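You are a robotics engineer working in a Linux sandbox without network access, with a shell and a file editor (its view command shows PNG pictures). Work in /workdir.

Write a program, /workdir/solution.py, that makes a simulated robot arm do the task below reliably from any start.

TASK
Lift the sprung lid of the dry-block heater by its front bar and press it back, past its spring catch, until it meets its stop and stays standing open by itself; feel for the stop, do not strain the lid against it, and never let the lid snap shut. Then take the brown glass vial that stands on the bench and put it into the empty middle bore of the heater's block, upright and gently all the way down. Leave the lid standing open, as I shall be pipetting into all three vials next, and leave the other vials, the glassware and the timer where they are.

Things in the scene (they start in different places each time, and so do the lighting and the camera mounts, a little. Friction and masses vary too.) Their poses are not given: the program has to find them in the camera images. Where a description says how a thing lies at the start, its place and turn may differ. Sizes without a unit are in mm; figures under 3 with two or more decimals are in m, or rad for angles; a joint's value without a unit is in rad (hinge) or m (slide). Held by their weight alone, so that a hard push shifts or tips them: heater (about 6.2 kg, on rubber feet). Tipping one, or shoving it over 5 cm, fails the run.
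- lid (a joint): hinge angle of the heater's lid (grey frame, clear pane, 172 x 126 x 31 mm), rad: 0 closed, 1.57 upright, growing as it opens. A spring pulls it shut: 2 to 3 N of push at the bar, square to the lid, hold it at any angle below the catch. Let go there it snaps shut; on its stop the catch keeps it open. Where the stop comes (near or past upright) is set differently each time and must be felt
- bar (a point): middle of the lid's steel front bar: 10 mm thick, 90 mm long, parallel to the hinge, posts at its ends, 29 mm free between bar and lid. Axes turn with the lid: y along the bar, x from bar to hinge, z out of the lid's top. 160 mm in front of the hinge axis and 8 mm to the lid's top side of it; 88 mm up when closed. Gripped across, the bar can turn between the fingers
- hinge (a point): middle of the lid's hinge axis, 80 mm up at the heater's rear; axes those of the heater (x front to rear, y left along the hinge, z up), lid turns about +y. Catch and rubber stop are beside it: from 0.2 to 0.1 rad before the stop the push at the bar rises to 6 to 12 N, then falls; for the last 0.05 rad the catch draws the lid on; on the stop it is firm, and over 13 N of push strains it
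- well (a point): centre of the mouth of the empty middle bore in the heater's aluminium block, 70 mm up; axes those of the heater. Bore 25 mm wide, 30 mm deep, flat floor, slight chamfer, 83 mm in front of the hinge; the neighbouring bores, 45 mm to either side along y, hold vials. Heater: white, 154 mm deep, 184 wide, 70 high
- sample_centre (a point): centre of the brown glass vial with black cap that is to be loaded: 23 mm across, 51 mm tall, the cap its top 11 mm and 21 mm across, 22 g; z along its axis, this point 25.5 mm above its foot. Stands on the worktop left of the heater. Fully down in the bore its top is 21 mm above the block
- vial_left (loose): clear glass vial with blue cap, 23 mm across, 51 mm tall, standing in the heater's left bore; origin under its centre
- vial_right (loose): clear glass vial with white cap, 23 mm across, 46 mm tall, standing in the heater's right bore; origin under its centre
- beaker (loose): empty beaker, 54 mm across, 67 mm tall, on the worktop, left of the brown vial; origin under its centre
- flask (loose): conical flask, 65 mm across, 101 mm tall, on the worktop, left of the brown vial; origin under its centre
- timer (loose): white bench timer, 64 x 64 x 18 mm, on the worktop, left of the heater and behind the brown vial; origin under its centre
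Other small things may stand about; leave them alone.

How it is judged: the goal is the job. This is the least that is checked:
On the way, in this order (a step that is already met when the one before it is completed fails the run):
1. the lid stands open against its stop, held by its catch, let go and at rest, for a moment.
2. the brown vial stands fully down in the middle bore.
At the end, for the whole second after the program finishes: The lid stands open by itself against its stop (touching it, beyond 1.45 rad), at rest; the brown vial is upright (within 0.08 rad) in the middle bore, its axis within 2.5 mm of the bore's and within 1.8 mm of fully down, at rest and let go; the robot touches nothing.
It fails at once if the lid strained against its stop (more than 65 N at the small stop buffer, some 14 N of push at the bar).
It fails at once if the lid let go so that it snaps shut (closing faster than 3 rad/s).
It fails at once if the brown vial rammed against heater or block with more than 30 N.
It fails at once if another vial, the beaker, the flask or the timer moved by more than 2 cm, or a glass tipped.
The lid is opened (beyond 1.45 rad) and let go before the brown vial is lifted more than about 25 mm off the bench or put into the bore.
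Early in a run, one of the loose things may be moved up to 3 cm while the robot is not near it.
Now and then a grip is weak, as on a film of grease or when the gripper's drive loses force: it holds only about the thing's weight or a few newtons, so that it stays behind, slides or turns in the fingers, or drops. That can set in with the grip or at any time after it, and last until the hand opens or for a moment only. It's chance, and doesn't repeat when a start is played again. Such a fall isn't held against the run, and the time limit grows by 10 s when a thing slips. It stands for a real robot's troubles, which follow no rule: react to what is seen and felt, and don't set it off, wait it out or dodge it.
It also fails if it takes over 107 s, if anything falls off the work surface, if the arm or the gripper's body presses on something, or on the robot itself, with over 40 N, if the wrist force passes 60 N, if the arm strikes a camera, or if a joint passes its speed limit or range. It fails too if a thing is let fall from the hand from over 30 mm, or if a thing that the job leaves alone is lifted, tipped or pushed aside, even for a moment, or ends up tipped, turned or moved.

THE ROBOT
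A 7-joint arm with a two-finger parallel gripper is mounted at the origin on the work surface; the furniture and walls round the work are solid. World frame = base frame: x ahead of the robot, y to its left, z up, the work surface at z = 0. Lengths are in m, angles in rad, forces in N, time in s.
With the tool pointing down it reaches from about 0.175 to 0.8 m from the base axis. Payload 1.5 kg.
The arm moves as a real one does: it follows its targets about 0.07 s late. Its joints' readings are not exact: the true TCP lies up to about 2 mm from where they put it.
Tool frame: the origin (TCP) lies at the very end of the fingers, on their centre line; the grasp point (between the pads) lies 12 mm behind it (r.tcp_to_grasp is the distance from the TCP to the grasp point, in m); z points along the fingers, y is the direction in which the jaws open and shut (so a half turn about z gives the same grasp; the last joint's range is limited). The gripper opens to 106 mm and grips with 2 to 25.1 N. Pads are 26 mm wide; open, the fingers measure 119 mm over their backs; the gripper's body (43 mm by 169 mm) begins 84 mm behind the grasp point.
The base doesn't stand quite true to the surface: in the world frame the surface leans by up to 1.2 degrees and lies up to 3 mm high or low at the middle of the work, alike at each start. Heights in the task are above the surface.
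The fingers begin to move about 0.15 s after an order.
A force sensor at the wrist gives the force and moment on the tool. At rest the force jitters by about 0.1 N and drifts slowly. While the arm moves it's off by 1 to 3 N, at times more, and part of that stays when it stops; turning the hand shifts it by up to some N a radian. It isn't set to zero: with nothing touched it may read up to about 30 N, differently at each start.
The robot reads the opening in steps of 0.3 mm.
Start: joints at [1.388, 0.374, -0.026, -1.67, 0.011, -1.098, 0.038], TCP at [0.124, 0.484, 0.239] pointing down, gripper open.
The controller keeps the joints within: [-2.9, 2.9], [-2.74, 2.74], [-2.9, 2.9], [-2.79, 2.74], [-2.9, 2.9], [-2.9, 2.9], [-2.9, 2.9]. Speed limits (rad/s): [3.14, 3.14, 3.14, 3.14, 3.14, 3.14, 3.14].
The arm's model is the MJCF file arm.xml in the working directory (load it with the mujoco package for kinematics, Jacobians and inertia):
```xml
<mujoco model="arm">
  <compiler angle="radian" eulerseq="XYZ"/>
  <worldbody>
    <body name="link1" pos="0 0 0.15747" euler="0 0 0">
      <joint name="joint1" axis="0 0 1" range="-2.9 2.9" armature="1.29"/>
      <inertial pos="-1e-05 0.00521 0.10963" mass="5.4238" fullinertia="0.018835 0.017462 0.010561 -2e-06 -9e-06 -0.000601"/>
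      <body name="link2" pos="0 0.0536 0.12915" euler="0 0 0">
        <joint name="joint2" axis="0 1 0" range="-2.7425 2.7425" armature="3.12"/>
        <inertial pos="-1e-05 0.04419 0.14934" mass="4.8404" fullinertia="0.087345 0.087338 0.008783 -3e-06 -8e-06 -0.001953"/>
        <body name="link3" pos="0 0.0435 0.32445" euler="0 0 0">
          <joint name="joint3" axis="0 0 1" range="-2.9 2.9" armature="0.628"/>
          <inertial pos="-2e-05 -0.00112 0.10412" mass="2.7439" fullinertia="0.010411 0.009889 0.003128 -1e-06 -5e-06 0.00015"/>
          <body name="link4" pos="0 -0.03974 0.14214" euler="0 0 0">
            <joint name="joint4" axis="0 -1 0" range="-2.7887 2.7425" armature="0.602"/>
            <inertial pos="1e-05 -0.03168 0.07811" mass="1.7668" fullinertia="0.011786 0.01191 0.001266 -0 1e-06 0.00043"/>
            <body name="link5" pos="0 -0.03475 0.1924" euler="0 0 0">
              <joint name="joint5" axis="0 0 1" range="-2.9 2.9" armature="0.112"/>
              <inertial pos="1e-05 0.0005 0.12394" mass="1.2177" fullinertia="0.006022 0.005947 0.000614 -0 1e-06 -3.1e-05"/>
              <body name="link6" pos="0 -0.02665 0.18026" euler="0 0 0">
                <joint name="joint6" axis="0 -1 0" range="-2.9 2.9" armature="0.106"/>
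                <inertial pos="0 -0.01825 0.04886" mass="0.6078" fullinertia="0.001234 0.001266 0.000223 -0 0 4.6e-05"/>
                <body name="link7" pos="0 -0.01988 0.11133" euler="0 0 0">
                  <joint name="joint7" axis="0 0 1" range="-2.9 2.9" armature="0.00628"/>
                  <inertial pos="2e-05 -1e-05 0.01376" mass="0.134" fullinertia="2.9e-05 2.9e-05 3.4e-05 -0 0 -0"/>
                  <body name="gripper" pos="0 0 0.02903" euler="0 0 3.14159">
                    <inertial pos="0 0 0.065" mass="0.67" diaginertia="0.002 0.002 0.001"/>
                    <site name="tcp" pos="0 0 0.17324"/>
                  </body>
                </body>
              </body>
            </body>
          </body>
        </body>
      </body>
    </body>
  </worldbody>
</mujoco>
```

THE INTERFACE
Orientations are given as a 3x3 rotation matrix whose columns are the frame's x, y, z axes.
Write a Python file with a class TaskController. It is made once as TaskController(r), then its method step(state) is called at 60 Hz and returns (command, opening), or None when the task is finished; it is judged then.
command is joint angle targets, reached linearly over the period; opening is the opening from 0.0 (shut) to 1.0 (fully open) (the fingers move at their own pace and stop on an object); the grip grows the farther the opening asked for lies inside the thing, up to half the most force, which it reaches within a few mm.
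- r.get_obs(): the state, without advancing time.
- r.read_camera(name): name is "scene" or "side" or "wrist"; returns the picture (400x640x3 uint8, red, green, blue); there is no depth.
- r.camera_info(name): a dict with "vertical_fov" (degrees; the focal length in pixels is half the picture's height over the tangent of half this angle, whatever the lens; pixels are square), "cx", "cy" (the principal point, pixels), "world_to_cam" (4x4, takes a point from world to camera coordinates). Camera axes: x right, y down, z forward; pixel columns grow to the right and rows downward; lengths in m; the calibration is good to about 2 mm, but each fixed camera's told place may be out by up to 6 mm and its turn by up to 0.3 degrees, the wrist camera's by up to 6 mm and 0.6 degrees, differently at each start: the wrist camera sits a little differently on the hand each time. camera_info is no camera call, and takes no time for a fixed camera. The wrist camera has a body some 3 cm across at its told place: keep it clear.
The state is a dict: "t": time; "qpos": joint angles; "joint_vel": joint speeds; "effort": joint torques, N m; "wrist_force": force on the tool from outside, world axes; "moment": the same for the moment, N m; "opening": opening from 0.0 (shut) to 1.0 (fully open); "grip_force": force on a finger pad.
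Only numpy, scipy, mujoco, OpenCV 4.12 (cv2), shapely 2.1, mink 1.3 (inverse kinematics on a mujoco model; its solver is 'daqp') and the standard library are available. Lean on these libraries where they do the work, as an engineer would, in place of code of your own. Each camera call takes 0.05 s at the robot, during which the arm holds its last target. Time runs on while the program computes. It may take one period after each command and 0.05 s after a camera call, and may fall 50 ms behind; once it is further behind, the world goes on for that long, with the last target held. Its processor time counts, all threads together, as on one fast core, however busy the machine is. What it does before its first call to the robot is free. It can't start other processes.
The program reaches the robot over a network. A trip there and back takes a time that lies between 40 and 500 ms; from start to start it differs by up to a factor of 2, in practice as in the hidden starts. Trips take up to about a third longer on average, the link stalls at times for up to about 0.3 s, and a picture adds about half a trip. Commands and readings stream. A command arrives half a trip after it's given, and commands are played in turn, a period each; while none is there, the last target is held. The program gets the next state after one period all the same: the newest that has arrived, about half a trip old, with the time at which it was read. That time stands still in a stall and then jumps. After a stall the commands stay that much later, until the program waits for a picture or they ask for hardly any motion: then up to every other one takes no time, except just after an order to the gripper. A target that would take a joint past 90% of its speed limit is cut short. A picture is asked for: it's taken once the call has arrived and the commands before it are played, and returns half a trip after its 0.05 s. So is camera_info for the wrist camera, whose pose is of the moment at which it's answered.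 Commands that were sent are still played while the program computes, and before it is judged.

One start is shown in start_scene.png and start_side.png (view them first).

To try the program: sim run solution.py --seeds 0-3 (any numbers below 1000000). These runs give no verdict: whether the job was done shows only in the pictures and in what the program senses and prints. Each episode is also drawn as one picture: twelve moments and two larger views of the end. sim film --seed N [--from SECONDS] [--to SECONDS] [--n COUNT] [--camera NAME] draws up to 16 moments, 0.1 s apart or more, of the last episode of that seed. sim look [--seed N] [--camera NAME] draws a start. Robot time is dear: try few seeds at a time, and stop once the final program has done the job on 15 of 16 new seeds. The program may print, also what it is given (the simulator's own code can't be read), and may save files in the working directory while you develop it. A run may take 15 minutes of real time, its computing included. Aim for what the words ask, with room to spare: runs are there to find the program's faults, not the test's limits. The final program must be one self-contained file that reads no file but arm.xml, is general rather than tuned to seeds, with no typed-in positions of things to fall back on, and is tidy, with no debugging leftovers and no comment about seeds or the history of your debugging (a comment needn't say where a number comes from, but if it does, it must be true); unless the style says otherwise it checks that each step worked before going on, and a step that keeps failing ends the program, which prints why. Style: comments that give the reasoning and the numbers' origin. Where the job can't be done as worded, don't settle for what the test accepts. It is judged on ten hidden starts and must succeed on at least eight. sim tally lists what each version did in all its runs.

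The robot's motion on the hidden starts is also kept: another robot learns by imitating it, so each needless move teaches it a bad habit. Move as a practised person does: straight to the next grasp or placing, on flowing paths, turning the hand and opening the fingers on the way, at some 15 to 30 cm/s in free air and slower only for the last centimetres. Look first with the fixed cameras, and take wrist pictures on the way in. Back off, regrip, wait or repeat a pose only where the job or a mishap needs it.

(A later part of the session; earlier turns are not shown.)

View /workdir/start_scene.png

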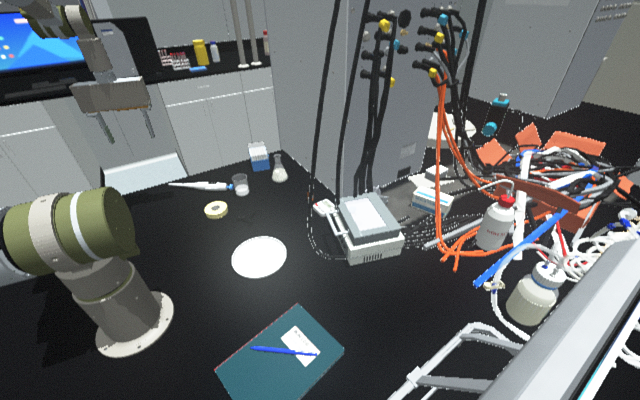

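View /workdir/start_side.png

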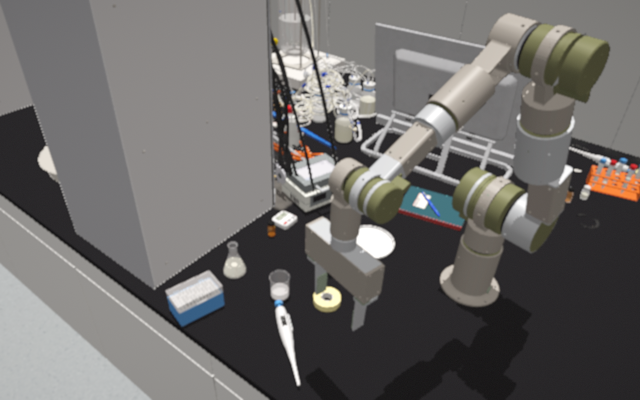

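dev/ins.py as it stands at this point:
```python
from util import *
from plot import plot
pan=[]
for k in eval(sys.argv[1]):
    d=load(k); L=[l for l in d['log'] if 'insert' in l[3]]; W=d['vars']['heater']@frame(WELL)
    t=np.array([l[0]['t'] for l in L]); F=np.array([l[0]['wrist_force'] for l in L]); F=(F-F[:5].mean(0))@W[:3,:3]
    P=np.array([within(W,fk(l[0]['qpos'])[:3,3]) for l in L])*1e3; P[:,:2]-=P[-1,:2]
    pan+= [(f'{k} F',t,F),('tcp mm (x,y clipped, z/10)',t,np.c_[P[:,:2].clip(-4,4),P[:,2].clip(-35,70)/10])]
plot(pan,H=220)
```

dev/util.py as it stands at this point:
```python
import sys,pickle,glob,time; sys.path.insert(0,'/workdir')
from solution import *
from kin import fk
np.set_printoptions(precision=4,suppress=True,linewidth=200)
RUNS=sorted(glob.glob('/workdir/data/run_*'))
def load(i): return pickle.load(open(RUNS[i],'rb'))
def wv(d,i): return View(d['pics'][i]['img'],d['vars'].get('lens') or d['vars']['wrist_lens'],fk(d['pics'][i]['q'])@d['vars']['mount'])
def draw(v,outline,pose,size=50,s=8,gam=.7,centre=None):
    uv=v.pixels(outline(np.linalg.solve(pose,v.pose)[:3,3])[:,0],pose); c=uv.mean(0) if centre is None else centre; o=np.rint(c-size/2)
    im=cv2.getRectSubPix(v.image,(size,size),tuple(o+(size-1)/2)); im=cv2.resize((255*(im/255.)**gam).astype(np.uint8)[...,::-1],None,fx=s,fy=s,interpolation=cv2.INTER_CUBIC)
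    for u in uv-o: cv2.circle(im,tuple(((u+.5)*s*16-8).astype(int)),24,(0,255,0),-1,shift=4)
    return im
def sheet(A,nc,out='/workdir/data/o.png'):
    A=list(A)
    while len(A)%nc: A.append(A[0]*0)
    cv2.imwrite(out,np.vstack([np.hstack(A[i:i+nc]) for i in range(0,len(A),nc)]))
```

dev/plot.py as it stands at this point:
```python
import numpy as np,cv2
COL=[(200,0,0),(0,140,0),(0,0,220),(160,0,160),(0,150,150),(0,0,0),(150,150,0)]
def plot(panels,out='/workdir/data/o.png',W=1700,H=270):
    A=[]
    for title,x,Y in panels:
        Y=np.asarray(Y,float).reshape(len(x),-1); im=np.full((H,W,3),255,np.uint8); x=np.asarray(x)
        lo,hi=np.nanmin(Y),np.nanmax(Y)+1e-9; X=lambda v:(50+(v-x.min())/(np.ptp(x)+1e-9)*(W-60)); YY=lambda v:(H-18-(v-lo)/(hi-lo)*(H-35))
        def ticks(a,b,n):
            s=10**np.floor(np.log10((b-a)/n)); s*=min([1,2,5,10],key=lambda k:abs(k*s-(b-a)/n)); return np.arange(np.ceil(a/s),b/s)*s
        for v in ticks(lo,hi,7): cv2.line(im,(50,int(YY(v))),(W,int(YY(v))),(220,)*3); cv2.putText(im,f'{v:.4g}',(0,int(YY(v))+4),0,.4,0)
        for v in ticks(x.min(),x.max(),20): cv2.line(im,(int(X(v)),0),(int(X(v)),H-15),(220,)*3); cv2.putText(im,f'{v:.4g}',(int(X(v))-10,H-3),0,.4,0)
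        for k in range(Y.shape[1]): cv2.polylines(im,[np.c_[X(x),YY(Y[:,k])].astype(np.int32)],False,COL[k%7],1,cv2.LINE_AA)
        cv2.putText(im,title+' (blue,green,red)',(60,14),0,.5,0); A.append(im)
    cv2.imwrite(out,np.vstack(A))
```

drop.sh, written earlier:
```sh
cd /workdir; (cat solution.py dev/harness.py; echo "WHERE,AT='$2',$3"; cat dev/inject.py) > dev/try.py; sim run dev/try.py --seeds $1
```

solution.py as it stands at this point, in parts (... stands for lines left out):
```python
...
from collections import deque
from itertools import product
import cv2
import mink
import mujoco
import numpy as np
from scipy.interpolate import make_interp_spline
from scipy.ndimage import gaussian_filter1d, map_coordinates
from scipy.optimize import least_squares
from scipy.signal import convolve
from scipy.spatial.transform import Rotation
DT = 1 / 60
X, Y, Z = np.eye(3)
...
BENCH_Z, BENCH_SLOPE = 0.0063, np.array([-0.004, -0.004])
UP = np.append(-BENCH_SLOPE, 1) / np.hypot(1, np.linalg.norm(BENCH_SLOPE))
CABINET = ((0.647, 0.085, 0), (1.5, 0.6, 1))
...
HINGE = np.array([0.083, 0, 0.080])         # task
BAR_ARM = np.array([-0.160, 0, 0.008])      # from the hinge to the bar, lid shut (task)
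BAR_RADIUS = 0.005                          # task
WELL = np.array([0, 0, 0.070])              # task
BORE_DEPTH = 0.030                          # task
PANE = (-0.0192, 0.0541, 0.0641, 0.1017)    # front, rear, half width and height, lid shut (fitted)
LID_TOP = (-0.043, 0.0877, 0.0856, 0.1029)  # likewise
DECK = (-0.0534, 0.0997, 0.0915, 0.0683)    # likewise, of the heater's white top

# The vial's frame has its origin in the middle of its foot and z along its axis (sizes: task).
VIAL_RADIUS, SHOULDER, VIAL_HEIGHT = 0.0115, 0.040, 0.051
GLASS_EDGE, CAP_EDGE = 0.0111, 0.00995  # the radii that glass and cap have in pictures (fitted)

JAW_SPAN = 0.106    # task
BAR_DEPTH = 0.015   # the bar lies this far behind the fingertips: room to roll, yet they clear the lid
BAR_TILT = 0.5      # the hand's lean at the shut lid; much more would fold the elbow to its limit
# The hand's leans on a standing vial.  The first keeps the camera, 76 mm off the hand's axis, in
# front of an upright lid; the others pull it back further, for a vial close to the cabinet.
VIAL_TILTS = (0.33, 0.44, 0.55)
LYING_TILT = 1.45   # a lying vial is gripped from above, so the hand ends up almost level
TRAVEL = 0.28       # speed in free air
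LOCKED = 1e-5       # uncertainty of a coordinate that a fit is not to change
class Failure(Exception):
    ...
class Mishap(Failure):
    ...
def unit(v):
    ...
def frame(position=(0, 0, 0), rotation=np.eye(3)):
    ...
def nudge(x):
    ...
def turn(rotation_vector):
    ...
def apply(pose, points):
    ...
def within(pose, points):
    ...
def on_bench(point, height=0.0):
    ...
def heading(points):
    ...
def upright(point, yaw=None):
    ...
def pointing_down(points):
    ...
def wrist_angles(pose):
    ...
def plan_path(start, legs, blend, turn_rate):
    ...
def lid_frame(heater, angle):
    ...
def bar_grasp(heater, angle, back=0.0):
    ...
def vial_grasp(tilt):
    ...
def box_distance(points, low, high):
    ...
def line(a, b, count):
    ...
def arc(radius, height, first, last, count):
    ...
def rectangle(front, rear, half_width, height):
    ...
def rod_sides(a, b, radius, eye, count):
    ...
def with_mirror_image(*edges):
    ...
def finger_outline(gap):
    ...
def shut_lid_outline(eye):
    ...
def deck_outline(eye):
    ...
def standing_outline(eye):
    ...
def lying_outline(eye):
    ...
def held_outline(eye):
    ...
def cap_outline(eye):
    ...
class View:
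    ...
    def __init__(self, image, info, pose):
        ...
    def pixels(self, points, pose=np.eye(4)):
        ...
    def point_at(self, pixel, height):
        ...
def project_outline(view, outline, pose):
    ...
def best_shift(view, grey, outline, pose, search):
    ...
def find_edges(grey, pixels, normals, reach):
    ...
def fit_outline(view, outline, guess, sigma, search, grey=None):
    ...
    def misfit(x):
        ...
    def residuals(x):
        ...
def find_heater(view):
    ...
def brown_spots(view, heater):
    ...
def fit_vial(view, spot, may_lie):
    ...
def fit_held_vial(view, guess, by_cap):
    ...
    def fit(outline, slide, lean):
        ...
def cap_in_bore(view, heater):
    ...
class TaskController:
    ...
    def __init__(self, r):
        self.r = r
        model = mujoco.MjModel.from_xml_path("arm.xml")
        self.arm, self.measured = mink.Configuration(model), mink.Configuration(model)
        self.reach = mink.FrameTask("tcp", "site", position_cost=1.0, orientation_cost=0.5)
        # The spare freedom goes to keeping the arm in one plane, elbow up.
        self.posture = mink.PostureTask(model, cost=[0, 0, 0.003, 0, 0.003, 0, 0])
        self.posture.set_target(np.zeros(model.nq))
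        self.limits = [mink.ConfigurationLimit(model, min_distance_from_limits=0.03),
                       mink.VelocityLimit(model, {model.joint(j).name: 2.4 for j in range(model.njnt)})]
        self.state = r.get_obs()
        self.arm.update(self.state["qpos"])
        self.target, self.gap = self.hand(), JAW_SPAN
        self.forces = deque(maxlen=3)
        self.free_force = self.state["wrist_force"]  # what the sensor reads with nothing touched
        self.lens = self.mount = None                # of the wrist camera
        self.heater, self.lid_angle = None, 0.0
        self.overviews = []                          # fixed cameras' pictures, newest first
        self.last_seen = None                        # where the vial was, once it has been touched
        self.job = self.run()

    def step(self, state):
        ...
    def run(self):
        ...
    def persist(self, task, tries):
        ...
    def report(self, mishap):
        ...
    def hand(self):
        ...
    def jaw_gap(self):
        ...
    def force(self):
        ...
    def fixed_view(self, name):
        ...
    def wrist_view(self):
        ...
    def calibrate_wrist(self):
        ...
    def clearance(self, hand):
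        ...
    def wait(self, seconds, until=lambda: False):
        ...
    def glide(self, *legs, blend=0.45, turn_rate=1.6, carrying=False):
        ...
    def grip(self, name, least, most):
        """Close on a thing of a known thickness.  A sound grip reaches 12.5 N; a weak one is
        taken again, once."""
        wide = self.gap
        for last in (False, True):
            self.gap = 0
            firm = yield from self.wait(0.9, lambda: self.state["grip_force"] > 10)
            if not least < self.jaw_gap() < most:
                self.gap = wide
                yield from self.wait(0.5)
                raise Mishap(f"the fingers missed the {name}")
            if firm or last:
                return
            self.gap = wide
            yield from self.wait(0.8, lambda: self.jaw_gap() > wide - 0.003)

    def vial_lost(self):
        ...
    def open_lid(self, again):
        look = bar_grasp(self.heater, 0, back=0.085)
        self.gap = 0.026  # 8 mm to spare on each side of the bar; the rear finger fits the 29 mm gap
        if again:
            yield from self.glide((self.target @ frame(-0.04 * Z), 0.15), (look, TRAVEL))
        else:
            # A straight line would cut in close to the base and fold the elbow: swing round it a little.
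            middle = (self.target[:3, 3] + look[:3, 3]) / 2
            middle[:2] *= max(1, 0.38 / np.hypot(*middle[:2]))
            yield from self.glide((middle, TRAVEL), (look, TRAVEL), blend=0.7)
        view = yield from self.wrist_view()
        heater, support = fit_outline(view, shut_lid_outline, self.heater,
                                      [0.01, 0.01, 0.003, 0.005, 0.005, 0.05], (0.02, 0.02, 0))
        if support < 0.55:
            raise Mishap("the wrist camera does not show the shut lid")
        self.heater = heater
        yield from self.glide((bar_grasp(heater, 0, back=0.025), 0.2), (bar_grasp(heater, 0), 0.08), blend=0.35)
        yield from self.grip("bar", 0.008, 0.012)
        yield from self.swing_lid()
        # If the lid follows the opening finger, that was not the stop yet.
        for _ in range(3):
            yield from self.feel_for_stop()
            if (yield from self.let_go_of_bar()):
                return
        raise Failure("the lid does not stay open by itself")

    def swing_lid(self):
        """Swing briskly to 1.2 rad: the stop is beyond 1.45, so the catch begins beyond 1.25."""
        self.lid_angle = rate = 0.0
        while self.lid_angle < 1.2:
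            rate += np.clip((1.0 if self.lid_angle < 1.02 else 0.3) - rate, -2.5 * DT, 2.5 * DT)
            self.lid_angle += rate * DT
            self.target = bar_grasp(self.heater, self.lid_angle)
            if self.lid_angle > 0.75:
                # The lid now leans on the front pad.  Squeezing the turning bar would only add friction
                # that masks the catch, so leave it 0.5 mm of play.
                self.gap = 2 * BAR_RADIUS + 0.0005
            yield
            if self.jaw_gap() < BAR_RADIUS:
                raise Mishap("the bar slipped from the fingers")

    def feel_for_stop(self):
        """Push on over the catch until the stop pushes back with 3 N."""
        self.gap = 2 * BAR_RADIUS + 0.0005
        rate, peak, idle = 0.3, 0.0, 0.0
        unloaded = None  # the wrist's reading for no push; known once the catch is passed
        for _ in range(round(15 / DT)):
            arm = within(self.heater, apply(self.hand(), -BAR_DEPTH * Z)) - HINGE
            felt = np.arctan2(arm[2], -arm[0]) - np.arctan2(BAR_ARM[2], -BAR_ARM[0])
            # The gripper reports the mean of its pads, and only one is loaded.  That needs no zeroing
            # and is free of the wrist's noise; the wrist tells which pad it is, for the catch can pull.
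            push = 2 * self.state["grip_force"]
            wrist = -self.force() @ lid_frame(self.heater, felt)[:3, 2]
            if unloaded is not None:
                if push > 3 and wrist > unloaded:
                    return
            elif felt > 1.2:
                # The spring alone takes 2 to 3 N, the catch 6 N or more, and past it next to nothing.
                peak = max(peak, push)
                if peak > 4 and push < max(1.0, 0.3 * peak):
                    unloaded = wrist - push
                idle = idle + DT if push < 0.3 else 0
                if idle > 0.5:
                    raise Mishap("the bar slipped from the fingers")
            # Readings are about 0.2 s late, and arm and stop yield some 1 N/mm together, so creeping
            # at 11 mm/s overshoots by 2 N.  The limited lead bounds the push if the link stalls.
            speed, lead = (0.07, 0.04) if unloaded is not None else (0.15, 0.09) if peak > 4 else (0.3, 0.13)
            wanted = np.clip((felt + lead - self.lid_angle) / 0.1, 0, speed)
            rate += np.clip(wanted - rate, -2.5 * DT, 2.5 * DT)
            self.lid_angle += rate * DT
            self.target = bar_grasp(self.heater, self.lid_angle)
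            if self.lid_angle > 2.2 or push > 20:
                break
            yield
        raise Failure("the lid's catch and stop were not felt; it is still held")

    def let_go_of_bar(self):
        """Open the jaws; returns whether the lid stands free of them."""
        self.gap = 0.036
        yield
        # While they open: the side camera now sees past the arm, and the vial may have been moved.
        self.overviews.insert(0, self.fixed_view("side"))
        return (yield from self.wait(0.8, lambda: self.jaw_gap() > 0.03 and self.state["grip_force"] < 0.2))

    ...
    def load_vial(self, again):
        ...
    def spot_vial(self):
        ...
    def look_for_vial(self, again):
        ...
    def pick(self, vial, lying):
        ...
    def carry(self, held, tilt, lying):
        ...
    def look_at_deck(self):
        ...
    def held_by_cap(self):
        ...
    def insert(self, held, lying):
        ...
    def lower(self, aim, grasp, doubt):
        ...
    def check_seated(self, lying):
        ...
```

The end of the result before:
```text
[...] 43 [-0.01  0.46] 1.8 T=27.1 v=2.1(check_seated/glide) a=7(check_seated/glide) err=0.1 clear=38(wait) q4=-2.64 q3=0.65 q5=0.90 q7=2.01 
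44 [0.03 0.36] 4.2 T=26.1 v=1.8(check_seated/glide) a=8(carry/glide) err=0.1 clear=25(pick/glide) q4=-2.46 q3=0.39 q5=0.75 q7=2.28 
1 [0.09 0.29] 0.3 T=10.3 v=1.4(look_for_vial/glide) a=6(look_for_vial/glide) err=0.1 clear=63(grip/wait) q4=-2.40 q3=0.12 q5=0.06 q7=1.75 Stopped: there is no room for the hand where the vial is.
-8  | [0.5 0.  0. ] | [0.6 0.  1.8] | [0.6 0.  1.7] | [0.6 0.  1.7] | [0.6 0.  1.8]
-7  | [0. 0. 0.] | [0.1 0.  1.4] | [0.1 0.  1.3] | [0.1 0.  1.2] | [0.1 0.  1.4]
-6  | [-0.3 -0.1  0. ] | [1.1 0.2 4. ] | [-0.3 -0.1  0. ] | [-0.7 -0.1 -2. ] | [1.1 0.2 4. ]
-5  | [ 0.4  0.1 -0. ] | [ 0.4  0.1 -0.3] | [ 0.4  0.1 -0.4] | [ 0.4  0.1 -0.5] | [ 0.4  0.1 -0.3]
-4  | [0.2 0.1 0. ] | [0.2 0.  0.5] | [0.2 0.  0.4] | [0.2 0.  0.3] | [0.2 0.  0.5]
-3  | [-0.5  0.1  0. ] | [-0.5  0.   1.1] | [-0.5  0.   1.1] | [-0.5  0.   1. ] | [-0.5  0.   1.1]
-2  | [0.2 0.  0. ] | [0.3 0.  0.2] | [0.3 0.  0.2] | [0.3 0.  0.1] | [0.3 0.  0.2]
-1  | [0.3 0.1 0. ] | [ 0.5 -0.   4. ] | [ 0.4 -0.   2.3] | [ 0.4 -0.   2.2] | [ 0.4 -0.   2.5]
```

```bash
cd /workdir && cat > dev/inject2.py <<'E'

_H2=TaskController
class TaskController(_H2):
    def pick(s,vial,lying):
        return (yield from super().pick(frame(0.008*Z)@vial,lying))
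E
sh dev/drop.sh 19-20 carry 1.0; sh dev/drop.sh 21 carry 0.0; sh dev/drop.sh 22 insert 0.05; cat solution.py dev/harness.py dev/inject2.py > dev/try.py; sim run dev/try.py --seeds 23
```

```text
seed 19: ran (34.64 s, 0.41 s of it while the program computed)
  peaks (forces smoothed over 0.04 s; joint_speed as a share of its limit): {'wrist_N': 11.94, 'joint_speed': 0.57}
  printed:
    Mishap at 16.3 s: the vial slipped from the fingers.
    Done: the lid stands open and the vial is in the middle bore.
    shut_l:0.92 <lambd:0.90 shut_l:0.75 standi:0.87 standi:0.40 deck_o:0.71 deck_o:0.78
    /workdir/data/run_1799224834986837551.pkl
seed 20: ran (35.39 s, 0.49 s of it while the program computed)
  peaks (forces smoothed over 0.04 s; joint_speed as a share of its limit): {'wrist_N': 11.89, 'joint_speed': 0.62}
  printed:
    Mishap at 16.8 s: the vial slipped from the fingers.
    Done: the lid stands open and the vial is in the middle bore.
    shut_l:0.84 <lambd:0.90 shut_l:0.79 standi:0.80 standi:0.57 deck_o:0.77 deck_o:0.82
    /workdir/data/run_1799224832179838579.pkl
seed 19 drawn, picture: /workdir/pics/film_26_19.png
seed 20 drawn, picture: /workdir/pics/film_26_20.png
2 run
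seed 21: ran (29.77 s, 0.34 s of it while the program computed)
  peaks (forces smoothed over 0.04 s; joint_speed as a share of its limit): {'wrist_N': 13.12, 'joint_speed': 0.36}
  printed:
    Mishap at 15.7 s: the vial slipped from the fingers.
    Done: the lid stands open and the vial is in the middle bore.
    shut_l:0.84 <lambd:0.86 shut_l:0.80 standi:0.87 standi:0.80 deck_o:0.78 held_o:0.91 held_o:0.89 deck_o:0.80
    /workdir/data/run_1799224892835579209.pkl
seed 21 drawn, picture: /workdir/pics/film_27_21.png
1 run
seed 22: ran (25.13 s, 0.33 s of it while the program computed)
  peaks (forces smoothed over 0.04 s; joint_speed as a share of its limit): {'wrist_N': 11.85, 'joint_speed': 0.45}
  printed:
    Mishap at 19.0 s: the vial slipped from the fingers.
    Mishap at 20.8 s: the vial is not down in the bore.
    Stopped: there is no room for the hand where the vial is.
    shut_l:0.94 <lambd:0.92 shut_l:0.92 standi:0.87 deck_o:0.83 held_o:0.91 held_o:0.93 deck_o:0.87 standi:0.53
    /workdir/data/run_1799224948119565777.pkl
seed 22 drawn, picture: /workdir/pics/film_28_22.png
1 run
seed 23: ran (26.45 s, 0.17 s of it while the program computed)
  peaks (forces smoothed over 0.04 s; joint_speed as a share of its limit): {'wrist_N': 11.54, 'joint_speed': 0.36}
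  printed:
    Done: the lid stands open and the vial is in the middle bore.
    shut_l:0.94 <lambd:0.87 shut_l:0.76 standi:0.87 deck_o:0.74 held_o:0.93 deck_o:0.71
    /workdir/data/run_1799225000257334486.pkl
seed 23 drawn, picture: /workdir/pics/film_29_23.png
1 run
```

View /workdir/pics/film_28_22.png

```bash
cd /workdir/dev && export OMP_NUM_THREADS=1 OPENBLAS_NUM_THREADS=1 && cat pics.py; python rep.py 5; python pics.py "[-2]" 5; cp ../data/o.png ../data/o1.png; python ins.py "[-5,-4,-3,-1]"
```

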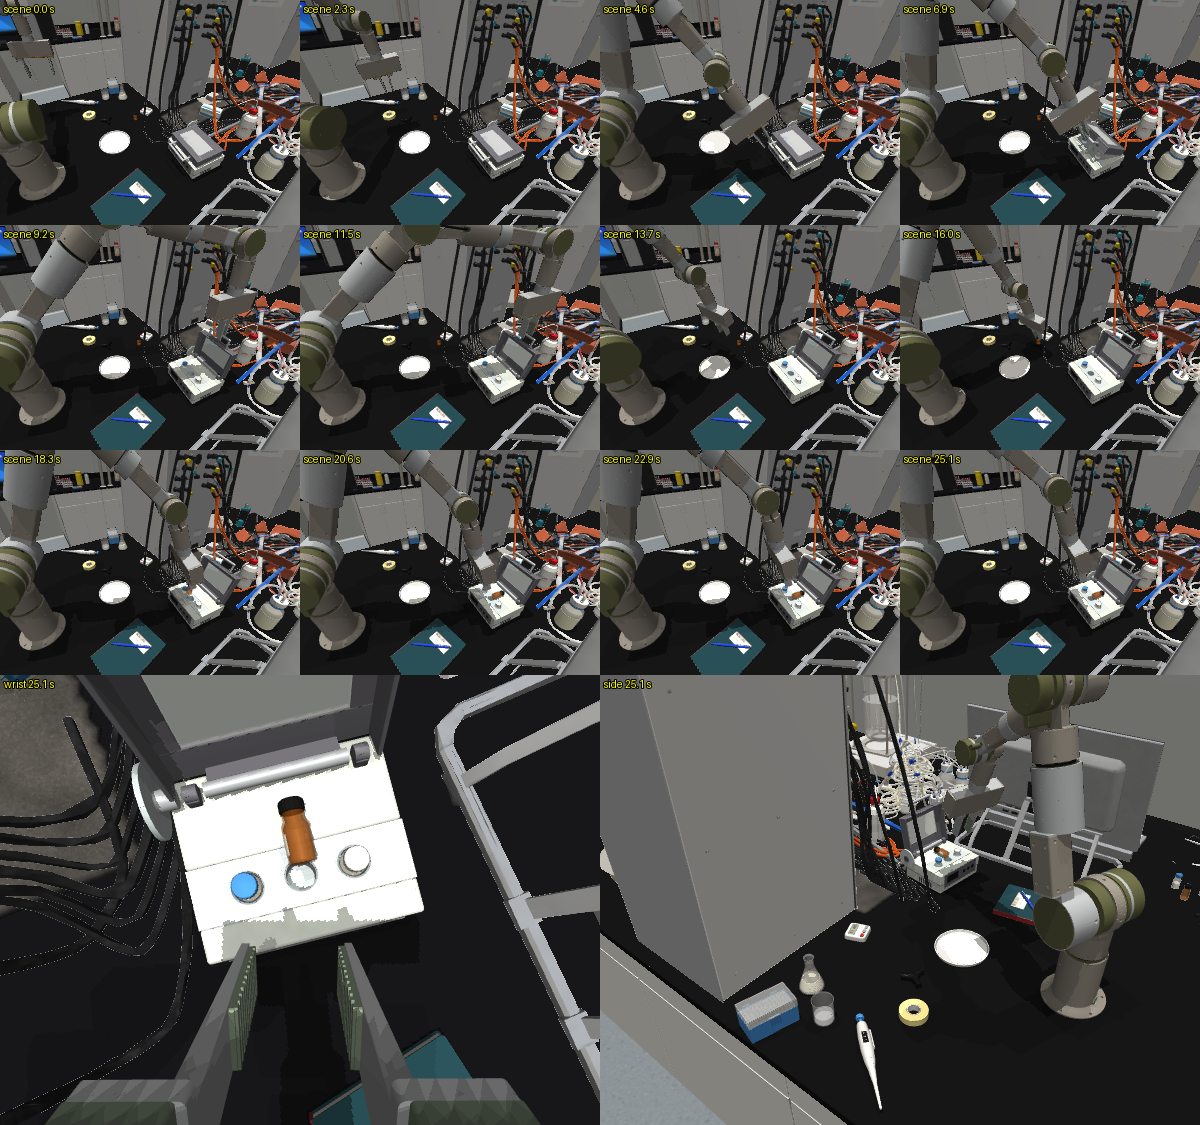

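```text
from util import *
A=[]
for k in eval(sys.argv[1]):
    d=load(k)
    for i,p in enumerate(d['pics']):
        if i>=int(sys.argv[2]) and p['cam']=='wrist':
            im=p['img'][...,::-1].copy(); cv2.putText(im,f'{k}:{i} t={p["t"]:.1f}',(5,20),0,.7,(0,255,255),2); A.append(im)
sheet(A[:12],3)
-5 T=33.7 stop=1.88 peak=9.3 onstop=4.5 gapmax=10.5 swinggrip=12.5 carrygrip=0.0 gap=1.0 lower=2.6s Fz=6.7 Fpre=4.6 clear=41(load_vial/wait) q4=-2.59 qd=1.9
       deck_o [-0.8  1.2  0.8] [ 0.001 -0.007]       deck_o [ 0.1 -0.1  0.1] [ 0.004 -0.   ]
-4 T=33.0 stop=1.90 peak=9.6 onstop=4.3 gapmax=10.5 swinggrip=12.5 carrygrip=0.0 gap=1.0 lower=2.1s Fz=5.2 Fpre=2.3 clear=23(load_vial/look_for_vial/glide) q4=-2.47 qd=1.8
       deck_o [-1.1  0.3 -0.1] [0.005 0.002]       deck_o [ 0.6 -0.2  0.3] [-0.001  0.003]
-3 T=28.1 stop=1.67 peak=10.3 onstop=4.5 gapmax=10.5 swinggrip=12.5 carrygrip=0.0 gap=1.0 lower=2.1s Fz=9.9 Fpre=1.0 clear=43(open_lid/swing_lid) q4=-2.41 qd=1.1
       deck_o [-1.3  0.8  0.8] [ 0.007 -0.001]       deck_o [-1.2 -0.2 -0.5] [0.001 0.   ]
-2 T=23.3 stop=1.86 peak=9.6 onstop=4.8 gapmax=10.5 swinggrip=12.5 carrygrip=12.5 gap=22.3 clear=40(open_lid/swing_lid) q4=-2.35 qd=1.4
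       deck_o [-0.9  0.5  0.2] [0.002 0.002]       deck_o [-0.7  0.3 -0.4] [ 0.003 -0.003]
-1 T=24.8 stop=1.99 peak=8.7 onstop=5.4 gapmax=10.5 swinggrip=12.6 carrygrip=1.8 gap=19.8 lower=3.6s Fz=8.1 Fpre=1.4 clear=38(open_lid/swing_lid) q4=-2.39 qd=1.1
       deck_o [-2.5  0.7  0.5] [0.001 0.001]       deck_o [-0.5 -0.3 -0.2] [-0.003 -0.005]
```

```bash
cd /workdir/dev && export OMP_NUM_THREADS=1 OPENBLAS_NUM_THREADS=1 && cat > t14.py <<'E'
from util import *
for k in range(-len(RUNS),0):
    d=load(k); L=d['log']; ev=[]; n=0
    for l in L:
        n=n+1 if l[2]==0 else 0
        if n>55 and l[0]['grip_force']<11 and l[0]['opening']>.05: ev.append((round(l[0]['t'],2),round(l[0]['grip_force'],1),round(l[0]['opening']*106,1),l[3].split('/')[-2:]))
    print(k,len(ev),ev[:3],ev[-1:])
E
python t14.py
```

View /workdir/data/o.png

```text
-26 0 [] []
-25 0 [] []
-24 0 [] []
-23 0 [] []
-22 0 [] []
-21 0 [] []
-20 0 [] []
-19 0 [] []
-18 0 [] []
-17 21 [(15.71, 3.7, 22.6, ['carry', 'glide']), (15.72, 0.0, 24.1, ['carry', 'glide']), (15.74, 0.0, 25.1, ['carry', 'glide'])] [(16.04, 0.0, 6.5, ['carry', 'glide'])]
-16 21 [(15.1, 3.7, 22.6, ['carry', 'glide']), (15.12, 0.0, 24.1, ['carry', 'glide']), (15.13, 0.0, 25.1, ['carry', 'glide'])] [(15.43, 0.0, 6.5, ['carry', 'glide'])]
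-15 21 [(16.59, 3.6, 22.6, ['carry', 'glide']), (16.61, 0.0, 24.1, ['carry', 'glide']), (16.62, 0.0, 25.1, ['carry', 'glide'])] [(16.93, 0.0, 6.5, ['carry', 'glide'])]
-14 21 [(16.44, 3.7, 22.6, ['carry', 'glide']), (16.46, 0.0, 24.1, ['carry', 'glide']), (16.48, 0.0, 25.1, ['carry', 'glide'])] [(16.77, 0.0, 6.5, ['carry', 'glide'])]
-13 0 [] []
-12 0 [] []
-11 35 [(17.19, 2.5, 22.8, ['insert', 'glide']), (17.21, 2.5, 22.8, ['insert', 'glide']), (17.23, 2.5, 22.8, ['insert', 'glide'])] [(17.76, 2.5, 22.8, ['insert', 'glide'])]
-10 0 [] []
-9 0 [] []
-8 0 [] []
-7 0 [] []
-6 0 [] []
-5 21 [(16.37, 3.9, 22.6, ['carry', 'glide']), (16.38, 0.0, 23.8, ['carry', 'glide']), (16.4, 0.0, 25.1, ['carry', 'glide'])] [(16.7, 0.0, 6.5, ['carry', 'glide'])]
-4 20 [(15.9, 0.0, 23.1, ['carry', 'glide']), (15.92, 0.0, 24.6, ['carry', 'glide']), (15.93, 0.0, 25.6, ['carry', 'glide'])] [(16.22, 0.0, 7.5, ['carry', 'glide'])]
-3 9 [(15.44, 0.0, 27.6, ['carry', 'glide']), (15.46, 0.0, 26.4, ['carry', 'glide']), (15.47, 0.0, 24.4, ['carry', 'glide'])] [(15.57, 0.0, 6.5, ['carry', 'glide'])]
-2 21 [(18.58, 4.0, 22.6, ['insert', 'glide']), (18.59, 0.0, 23.1, ['insert', 'glide']), (18.61, 0.0, 24.6, ['insert', 'glide'])] [(18.92, 0.0, 6.5, ['insert', 'glide'])]
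-1 8 [(17.22, 9.4, 20.6, ['carry', 'glide']), (17.23, 5.2, 20.8, ['carry', 'glide']), (17.25, 3.0, 20.8, ['carry', 'glide'])] [(17.33, 1.8, 20.8, ['carry', 'glide'])]
```

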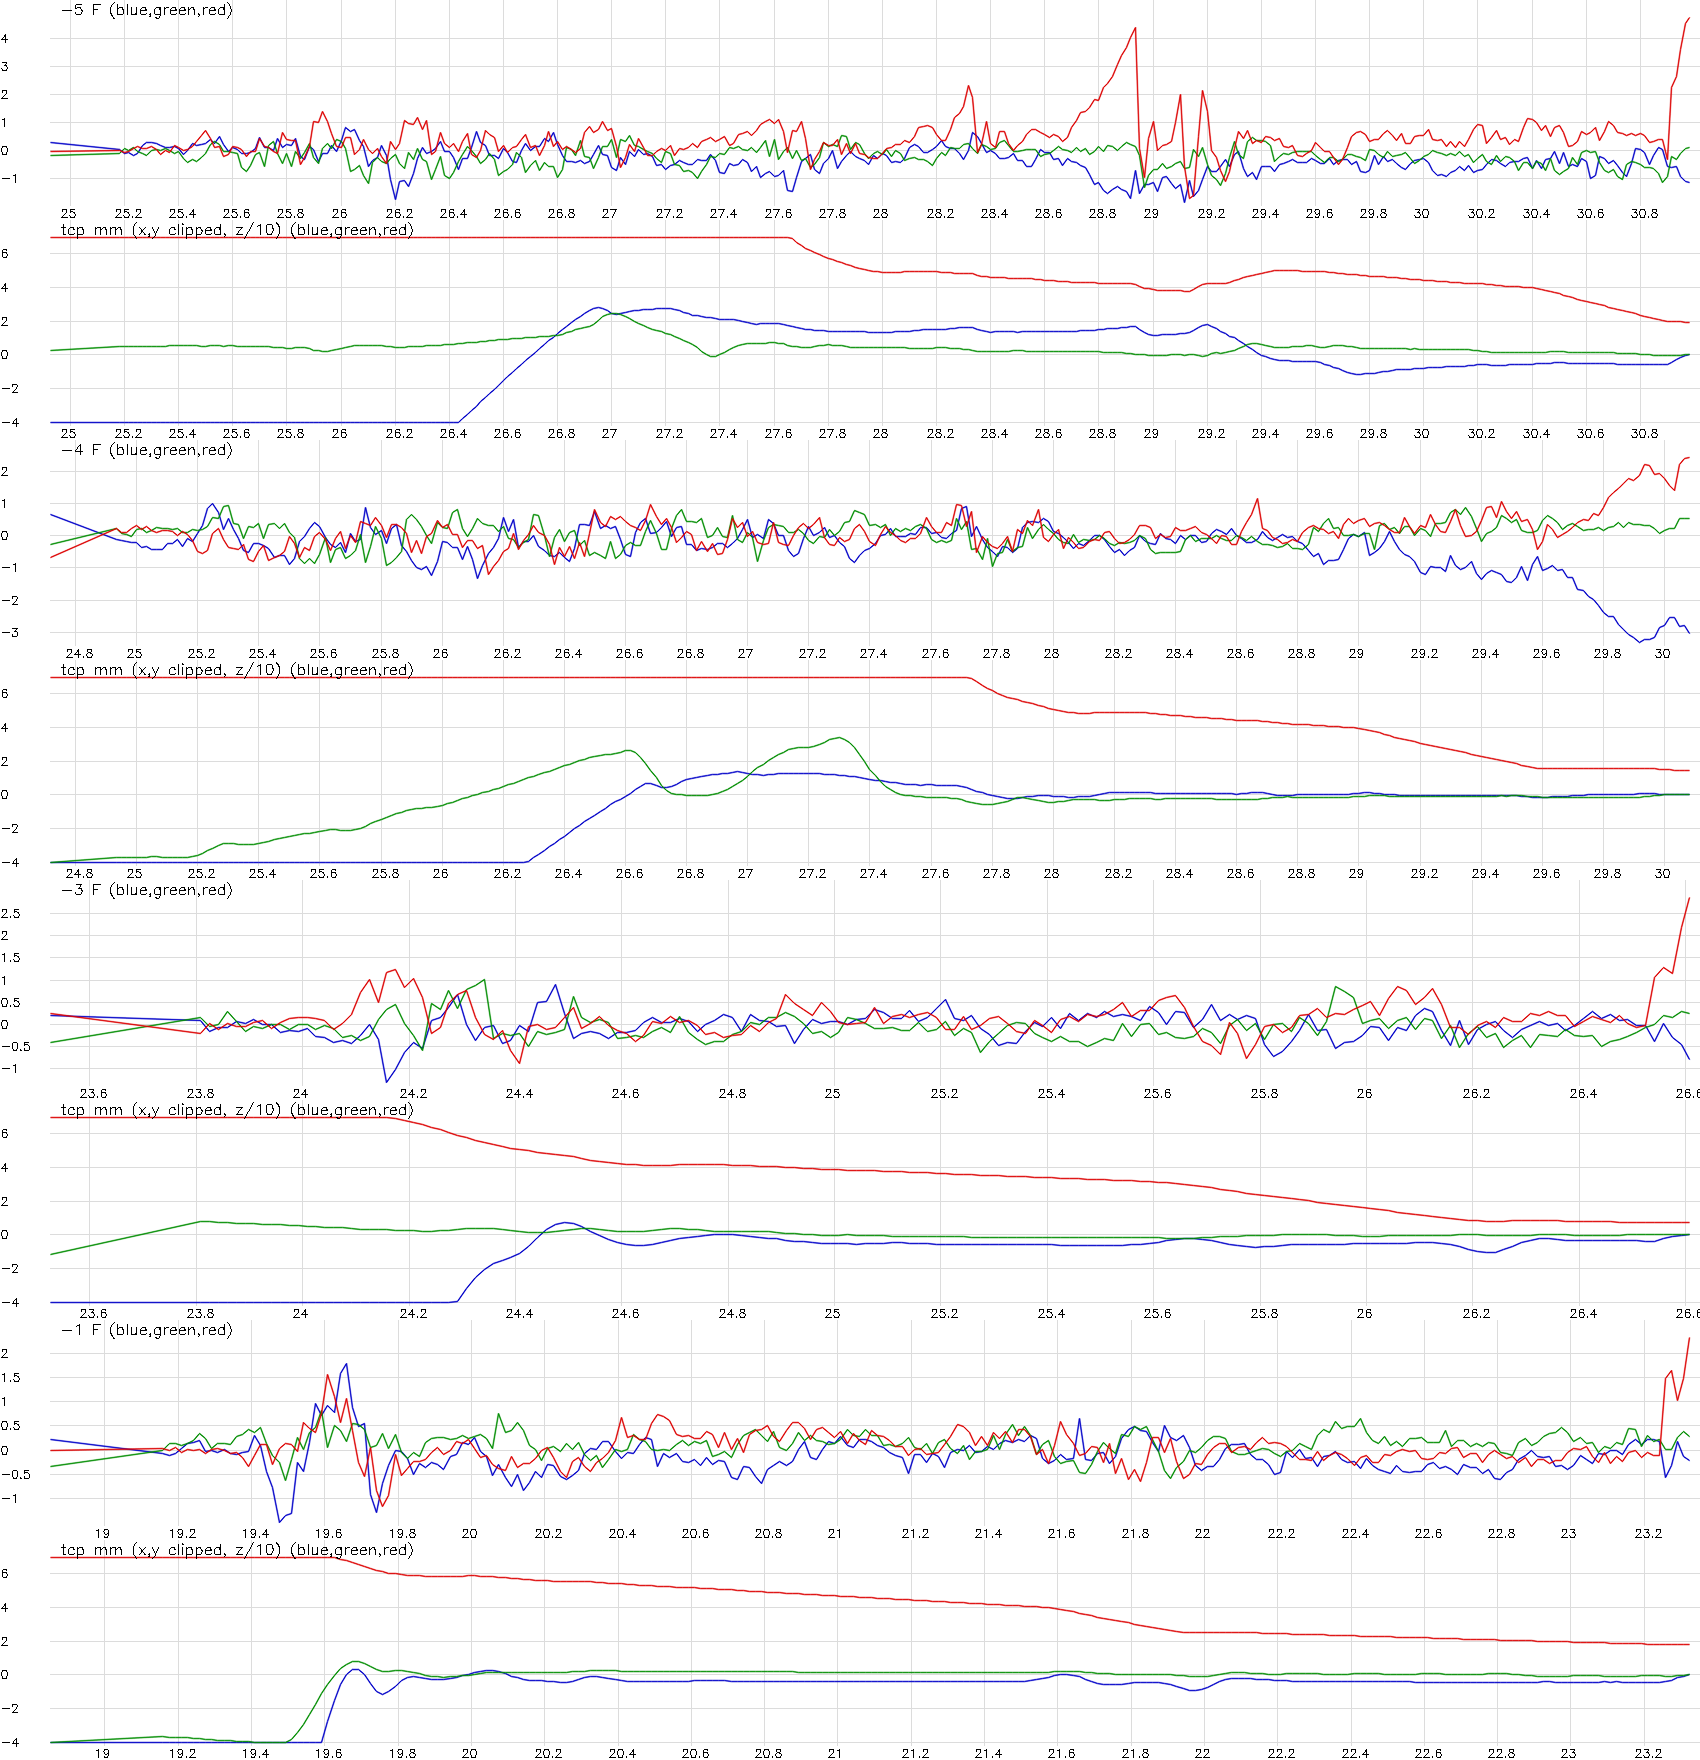

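```bash
cd /workdir && python - <<'E'
s=open('solution.py').read()
def rep(a,b):
    global s
    assert s.count(a)==1,(s.count(a),a)
    s=s.replace(a,b)
rep('''        """Push on over the catch until the stop pushes back with 3 N."""
        self.gap = 2 * BAR_RADIUS + 0.0005
        rate, peak, idle = 0.3, 0.0, 0.0
''','''        """Push on over the catch until the stop pushes back with 3 N, or the jaws give way."""
        self.gap = BAR_CAGE
        rate = peak = idle = apart = 0.0
''')
rep('''            # Readings are about 0.2 s late''','''            # Jaws that stand apart are still closing, or their drive is weak and the bar has forced them.
            # Going on then would let them throw the lid at the stop once they close.
            apart = apart + DT if self.jaw_gap() > BAR_CAGE + 0.003 else 0
            if apart > 1:
                return
            # Readings are about 0.2 s late''')
rep('''            wanted = np.clip((felt + lead - self.lid_angle) / 0.1, 0, speed)
            rate += np.clip(wanted - rate, -2.5 * DT, 2.5 * DT)
            self.lid_angle += rate * DT
            self.target = bar_grasp(self.heater, self.lid_angle)
''','''            self.turn_lid(0 if apart else np.clip((felt + lead - self.lid_angle) / 0.1, 0, speed))
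''')
rep("        rate = peak = idle = apart = 0.0\n","        peak = idle = apart = 0.0\n")
rep('''        self.lid_angle = rate = 0.0
        while self.lid_angle < 1.2:
            rate += np.clip((1.0 if self.lid_angle < 1.02 else 0.3) - rate, -2.5 * DT, 2.5 * DT)
            self.lid_angle += rate * DT
            self.target = bar_grasp(self.heater, self.lid_angle)
            if self.lid_angle > 0.75:
                # The lid now leans on the front pad.  Squeezing the turning bar would only add friction
                # that masks the catch, so leave it 0.5 mm of play.
                self.gap = 2 * BAR_RADIUS + 0.0005
''','''        self.lid_angle = self.lid_rate = 0.0
        while self.lid_angle < 1.2:
            self.turn_lid(1.0 if self.lid_angle < 1.02 else 0.3)
            if self.lid_angle > 0.75:
                # The lid now leans on the front pad.  Squeezing the turning bar would only add friction
                # that masks the catch.
                self.gap = BAR_CAGE
''')
rep('''    def swing_lid(self):''','''    def turn_lid(self, rate):
        """One period along the bar's circle, easing to a rate at 2.5 rad/s^2 (0.4 m/s^2 at the bar)."""
        self.lid_rate += np.clip(rate - self.lid_rate, -2.5 * DT, 2.5 * DT)
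        self.lid_angle += self.lid_rate * DT
        self.target = bar_grasp(self.heater, self.lid_angle)

    def swing_lid(self):''')
rep('''        self.gap = 0.036
        yield
''','''        self.gap, self.lid_rate = 0.036, 0.0
        yield
''')
rep("self.wait(0.8, lambda: self.jaw_gap() > 0.03 and","self.wait(1.2, lambda: self.jaw_gap() > 0.03 and")
rep("self.wait(0.9, lambda: self.state[\"grip_force\"] > 10)","self.wait(1.2, lambda: self.state[\"grip_force\"] > 10)")
rep("        self.heater, self.lid_angle = None, 0.0\n","        self.heater = None\n        self.lid_angle = self.lid_rate = 0.0         # as commanded\n")
rep("BAR_TILT = 0.5 ","BAR_CAGE = 0.0105   # the jaws' gap that leaves the bar 0.5 mm of play\nBAR_TILT = 0.5 ")
rep("        # If the lid follows the opening finger, that was not the stop yet.\n","        # If the lid follows the opening finger, it is not on its stop yet: close the cage and push on.\n")
open('solution.py','w').write(s)
E
sed -n '/def open_lid/,/# -- the vial/p' solution.py
cat > dev/inject3.py <<'E'

_H3=TaskController
class TaskController(_H3):
    """Emulates jaws yielding at the catch: the front pad stays behind while the hand goes on, until the hand opens."""
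    a0=None; over=False
    def step(s,st):
        out=super().step(st)
        if out is None: return out
        if s.a0 is None and 'feel' in s._log[-1][3] and s.lid_angle>1.3 and st['grip_force']>1.9: s.a0=s.lid_angle-0.04; print('yield at',st['t'],s.lid_angle)
        if s.a0 is not None and not s.over:
            if out[1]>0.3: s.over=True
            else: return out[0],(0.0105+2*0.16*(s.lid_angle-s.a0))/0.106
        return out
E
cat solution.py dev/harness.py dev/inject3.py > dev/try.py; sim run dev/try.py --seeds 24-25; cd dev; export OMP_NUM_THREADS=1; python rep.py 2; cat > t15.py <<'E'
from util import *
from plot import plot
pan=[]
for k in eval(sys.argv[1]):
    d=load(k); L=[l for l in d['log'] if 'feel' in l[3] or 'let_go' in l[3]]
    t=np.array([l[0]['t'] for l in L]); F=np.array([l[0]['wrist_force'] for l in L]); F=F-F[-1]
    pan+=[(f'{k} push, Fx, gap/4',t,np.c_[[2*l[0]['grip_force'] for l in L],-F[:,0],[l[0]['opening']*106/4 for l in L]]),('angle',t,np.array([[l[4]] for l in L]))]
plot(pan,H=220)
E
python t15.py "[-1,-2]"
```

View /workdir/data/o.png

```text
    def open_lid(self, again):
        look = bar_grasp(self.heater, 0, back=0.085)
        self.gap = 0.026  # 8 mm to spare on each side of the bar; the rear finger fits the 29 mm gap
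        if again:
            yield from self.glide((self.target @ frame(-0.04 * Z), 0.15), (look, TRAVEL))
        else:
            # A straight line would cut in close to the base and fold the elbow: swing round it a little.
            middle = (self.target[:3, 3] + look[:3, 3]) / 2
            middle[:2] *= max(1, 0.38 / np.hypot(*middle[:2]))
            yield from self.glide((middle, TRAVEL), (look, TRAVEL), blend=0.7)
        view = yield from self.wrist_view()
        heater, support = fit_outline(view, shut_lid_outline, self.heater,
                                      [0.01, 0.01, 0.003, 0.005, 0.005, 0.05], (0.02, 0.02, 0))
        if support < 0.55:
            raise Mishap("the wrist camera does not show the shut lid")
        self.heater = heater
        yield from self.glide((bar_grasp(heater, 0, back=0.025), 0.2), (bar_grasp(heater, 0), 0.08), blend=0.35)
        yield from self.grip("bar", 0.008, 0.012)
        yield from self.swing_lid()
        # If the lid follows the opening finger, it is not on its stop yet: close the cage and push on.
        for _ in range(3):
            yield from self.feel_for_stop()
            if (yield from self.let_go_of_bar()):
                return
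        raise Failure("the lid does not stay open by itself")

    def turn_lid(self, rate):
        """One period along the bar's circle, easing to a rate at 2.5 rad/s^2 (0.4 m/s^2 at the bar)."""
        self.lid_rate += np.clip(rate - self.lid_rate, -2.5 * DT, 2.5 * DT)
        self.lid_angle += self.lid_rate * DT
        self.target = bar_grasp(self.heater, self.lid_angle)

    def swing_lid(self):
        """Swing briskly to 1.2 rad: the stop is beyond 1.45, so the catch begins beyond 1.25."""
        self.lid_angle = self.lid_rate = 0.0
        while self.lid_angle < 1.2:
            self.turn_lid(1.0 if self.lid_angle < 1.02 else 0.3)
            if self.lid_angle > 0.75:
                # The lid now leans on the front pad.  Squeezing the turning bar would only add friction
                # that masks the catch.
                self.gap = BAR_CAGE
            yield
            if self.jaw_gap() < BAR_RADIUS:
                raise Mishap("the bar slipped from the fingers")

    def feel_for_stop(self):
        """Push on over the catch until the stop pushes back with 3 N, or the jaws give way."""
        self.gap = BAR_CAGE
        peak = idle = apart = 0.0
        unloaded = None  # the wrist's reading for no push; known once the catch is passed
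        for _ in range(round(15 / DT)):
            arm = within(self.heater, apply(self.hand(), -BAR_DEPTH * Z)) - HINGE
            felt = np.arctan2(arm[2], -arm[0]) - np.arctan2(BAR_ARM[2], -BAR_ARM[0])
            # The gripper reports the mean of its pads, and only one is loaded.  That needs no zeroing
            # and is free of the wrist's noise; the wrist tells which pad it is, for the catch can pull.
            push = 2 * self.state["grip_force"]
            wrist = -self.force() @ lid_frame(self.heater, felt)[:3, 2]
            if unloaded is not None:
                if push > 3 and wrist > unloaded:
                    return
            elif felt > 1.2:
                # The spring alone takes 2 to 3 N, the catch 6 N or more, and past it next to nothing.
                peak = max(peak, push)
                if peak > 4 and push < max(1.0, 0.3 * peak):
                    unloaded = wrist - push
                idle = idle + DT if push < 0.3 else 0
                if idle > 0.5:
                    raise Mishap("the bar slipped from the fingers")
            # Jaws that stand apart are still closing, or their drive is weak and the bar has forced them.
            # Going on then would let them throw the lid at the stop once they close.
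            apart = apart + DT if self.jaw_gap() > BAR_CAGE + 0.003 else 0
            if apart > 1:
                return
            # Readings are about 0.2 s late, and arm and stop yield some 1 N/mm together, so creeping
            # at 11 mm/s overshoots by 2 N.  The limited lead bounds the push if the link stalls.
            speed, lead = (0.07, 0.04) if unloaded is not None else (0.15, 0.09) if peak > 4 else (0.3, 0.13)
            self.turn_lid(0 if apart else np.clip((felt + lead - self.lid_angle) / 0.1, 0, speed))
            if self.lid_angle > 2.2 or push > 20:
                break
            yield
        raise Failure("the lid's catch and stop were not felt; it is still held")

    def let_go_of_bar(self):
        """Open the jaws; returns whether the lid stands free of them."""
        self.gap, self.lid_rate = 0.036, 0.0
        yield
        # While they open: the side camera now sees past the arm, and the vial may have been moved.
        self.overviews.insert(0, self.fixed_view("side"))
        return (yield from self.wait(1.2, lambda: self.jaw_gap() > 0.03 and self.state["grip_force"] < 0.2))

    # -- the vial
seed 24: ran (25.45 s, 0.33 s of it while the program computed)
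  peaks (forces smoothed over 0.04 s; joint_speed as a share of its limit): {'wrist_N': 14.89, 'joint_speed': 0.37}
  printed:
    yield at 8.025 1.4265277777777747
    Done: the lid stands open and the vial is in the middle bore.
    shut_l:0.93 <lambd:0.86 shut_l:0.83 standi:0.73 deck_o:0.72 held_o:0.93 held_o:0.89 deck_o:0.65
    /workdir/data/run_1799225229990205225.pkl
seed 25: ran (27.05 s, 0.17 s of it while the program computed)
  peaks (forces smoothed over 0.04 s; joint_speed as a share of its limit): {'wrist_N': 12.1, 'joint_speed': 0.39}
  printed:
    yield at 8.6 1.6322222222222147
    Done: the lid stands open and the vial is in the middle bore.
    shut_l:0.97 <lambd:0.90 shut_l:0.86 standi:0.87 deck_o:0.71 held_o:0.84 held_o:0.84 deck_o:0.73
    /workdir/data/run_1799225228116800740.pkl
seed 24 drawn, picture: /workdir/pics/film_31_24.png
seed 25 drawn, picture: /workdir/pics/film_31_25.png
2 run
-2 T=25.4 stop=1.78 peak=12.2 onstop=5.1 gapmax=38.9 swinggrip=12.5 carrygrip=12.5 gap=22.3 lower=2.1s Fz=7.3 Fpre=1.3 clear=46(open_lid/swing_lid) q4=-2.36 qd=1.2
       deck_o [-1.3  1.3  0.6] [ 0.004 -0.002]       deck_o [-1.2 -0.1 -0.6] [-0.002  0.003]
-1 T=23.6 stop=1.57 peak=12.5 onstop=6.1 gapmax=38.4 swinggrip=12.5 carrygrip=1.6 gap=22.1 lower=1.8s Fz=8.7 Fpre=1.1 clear=39(load_vial/wait) q4=-2.34 qd=1.2
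       deck_o [-1.7  0.6  0.8] [ 0.003 -0.001]       deck_o [-1.1  0.  -0.5] [0.002 0.004]
```

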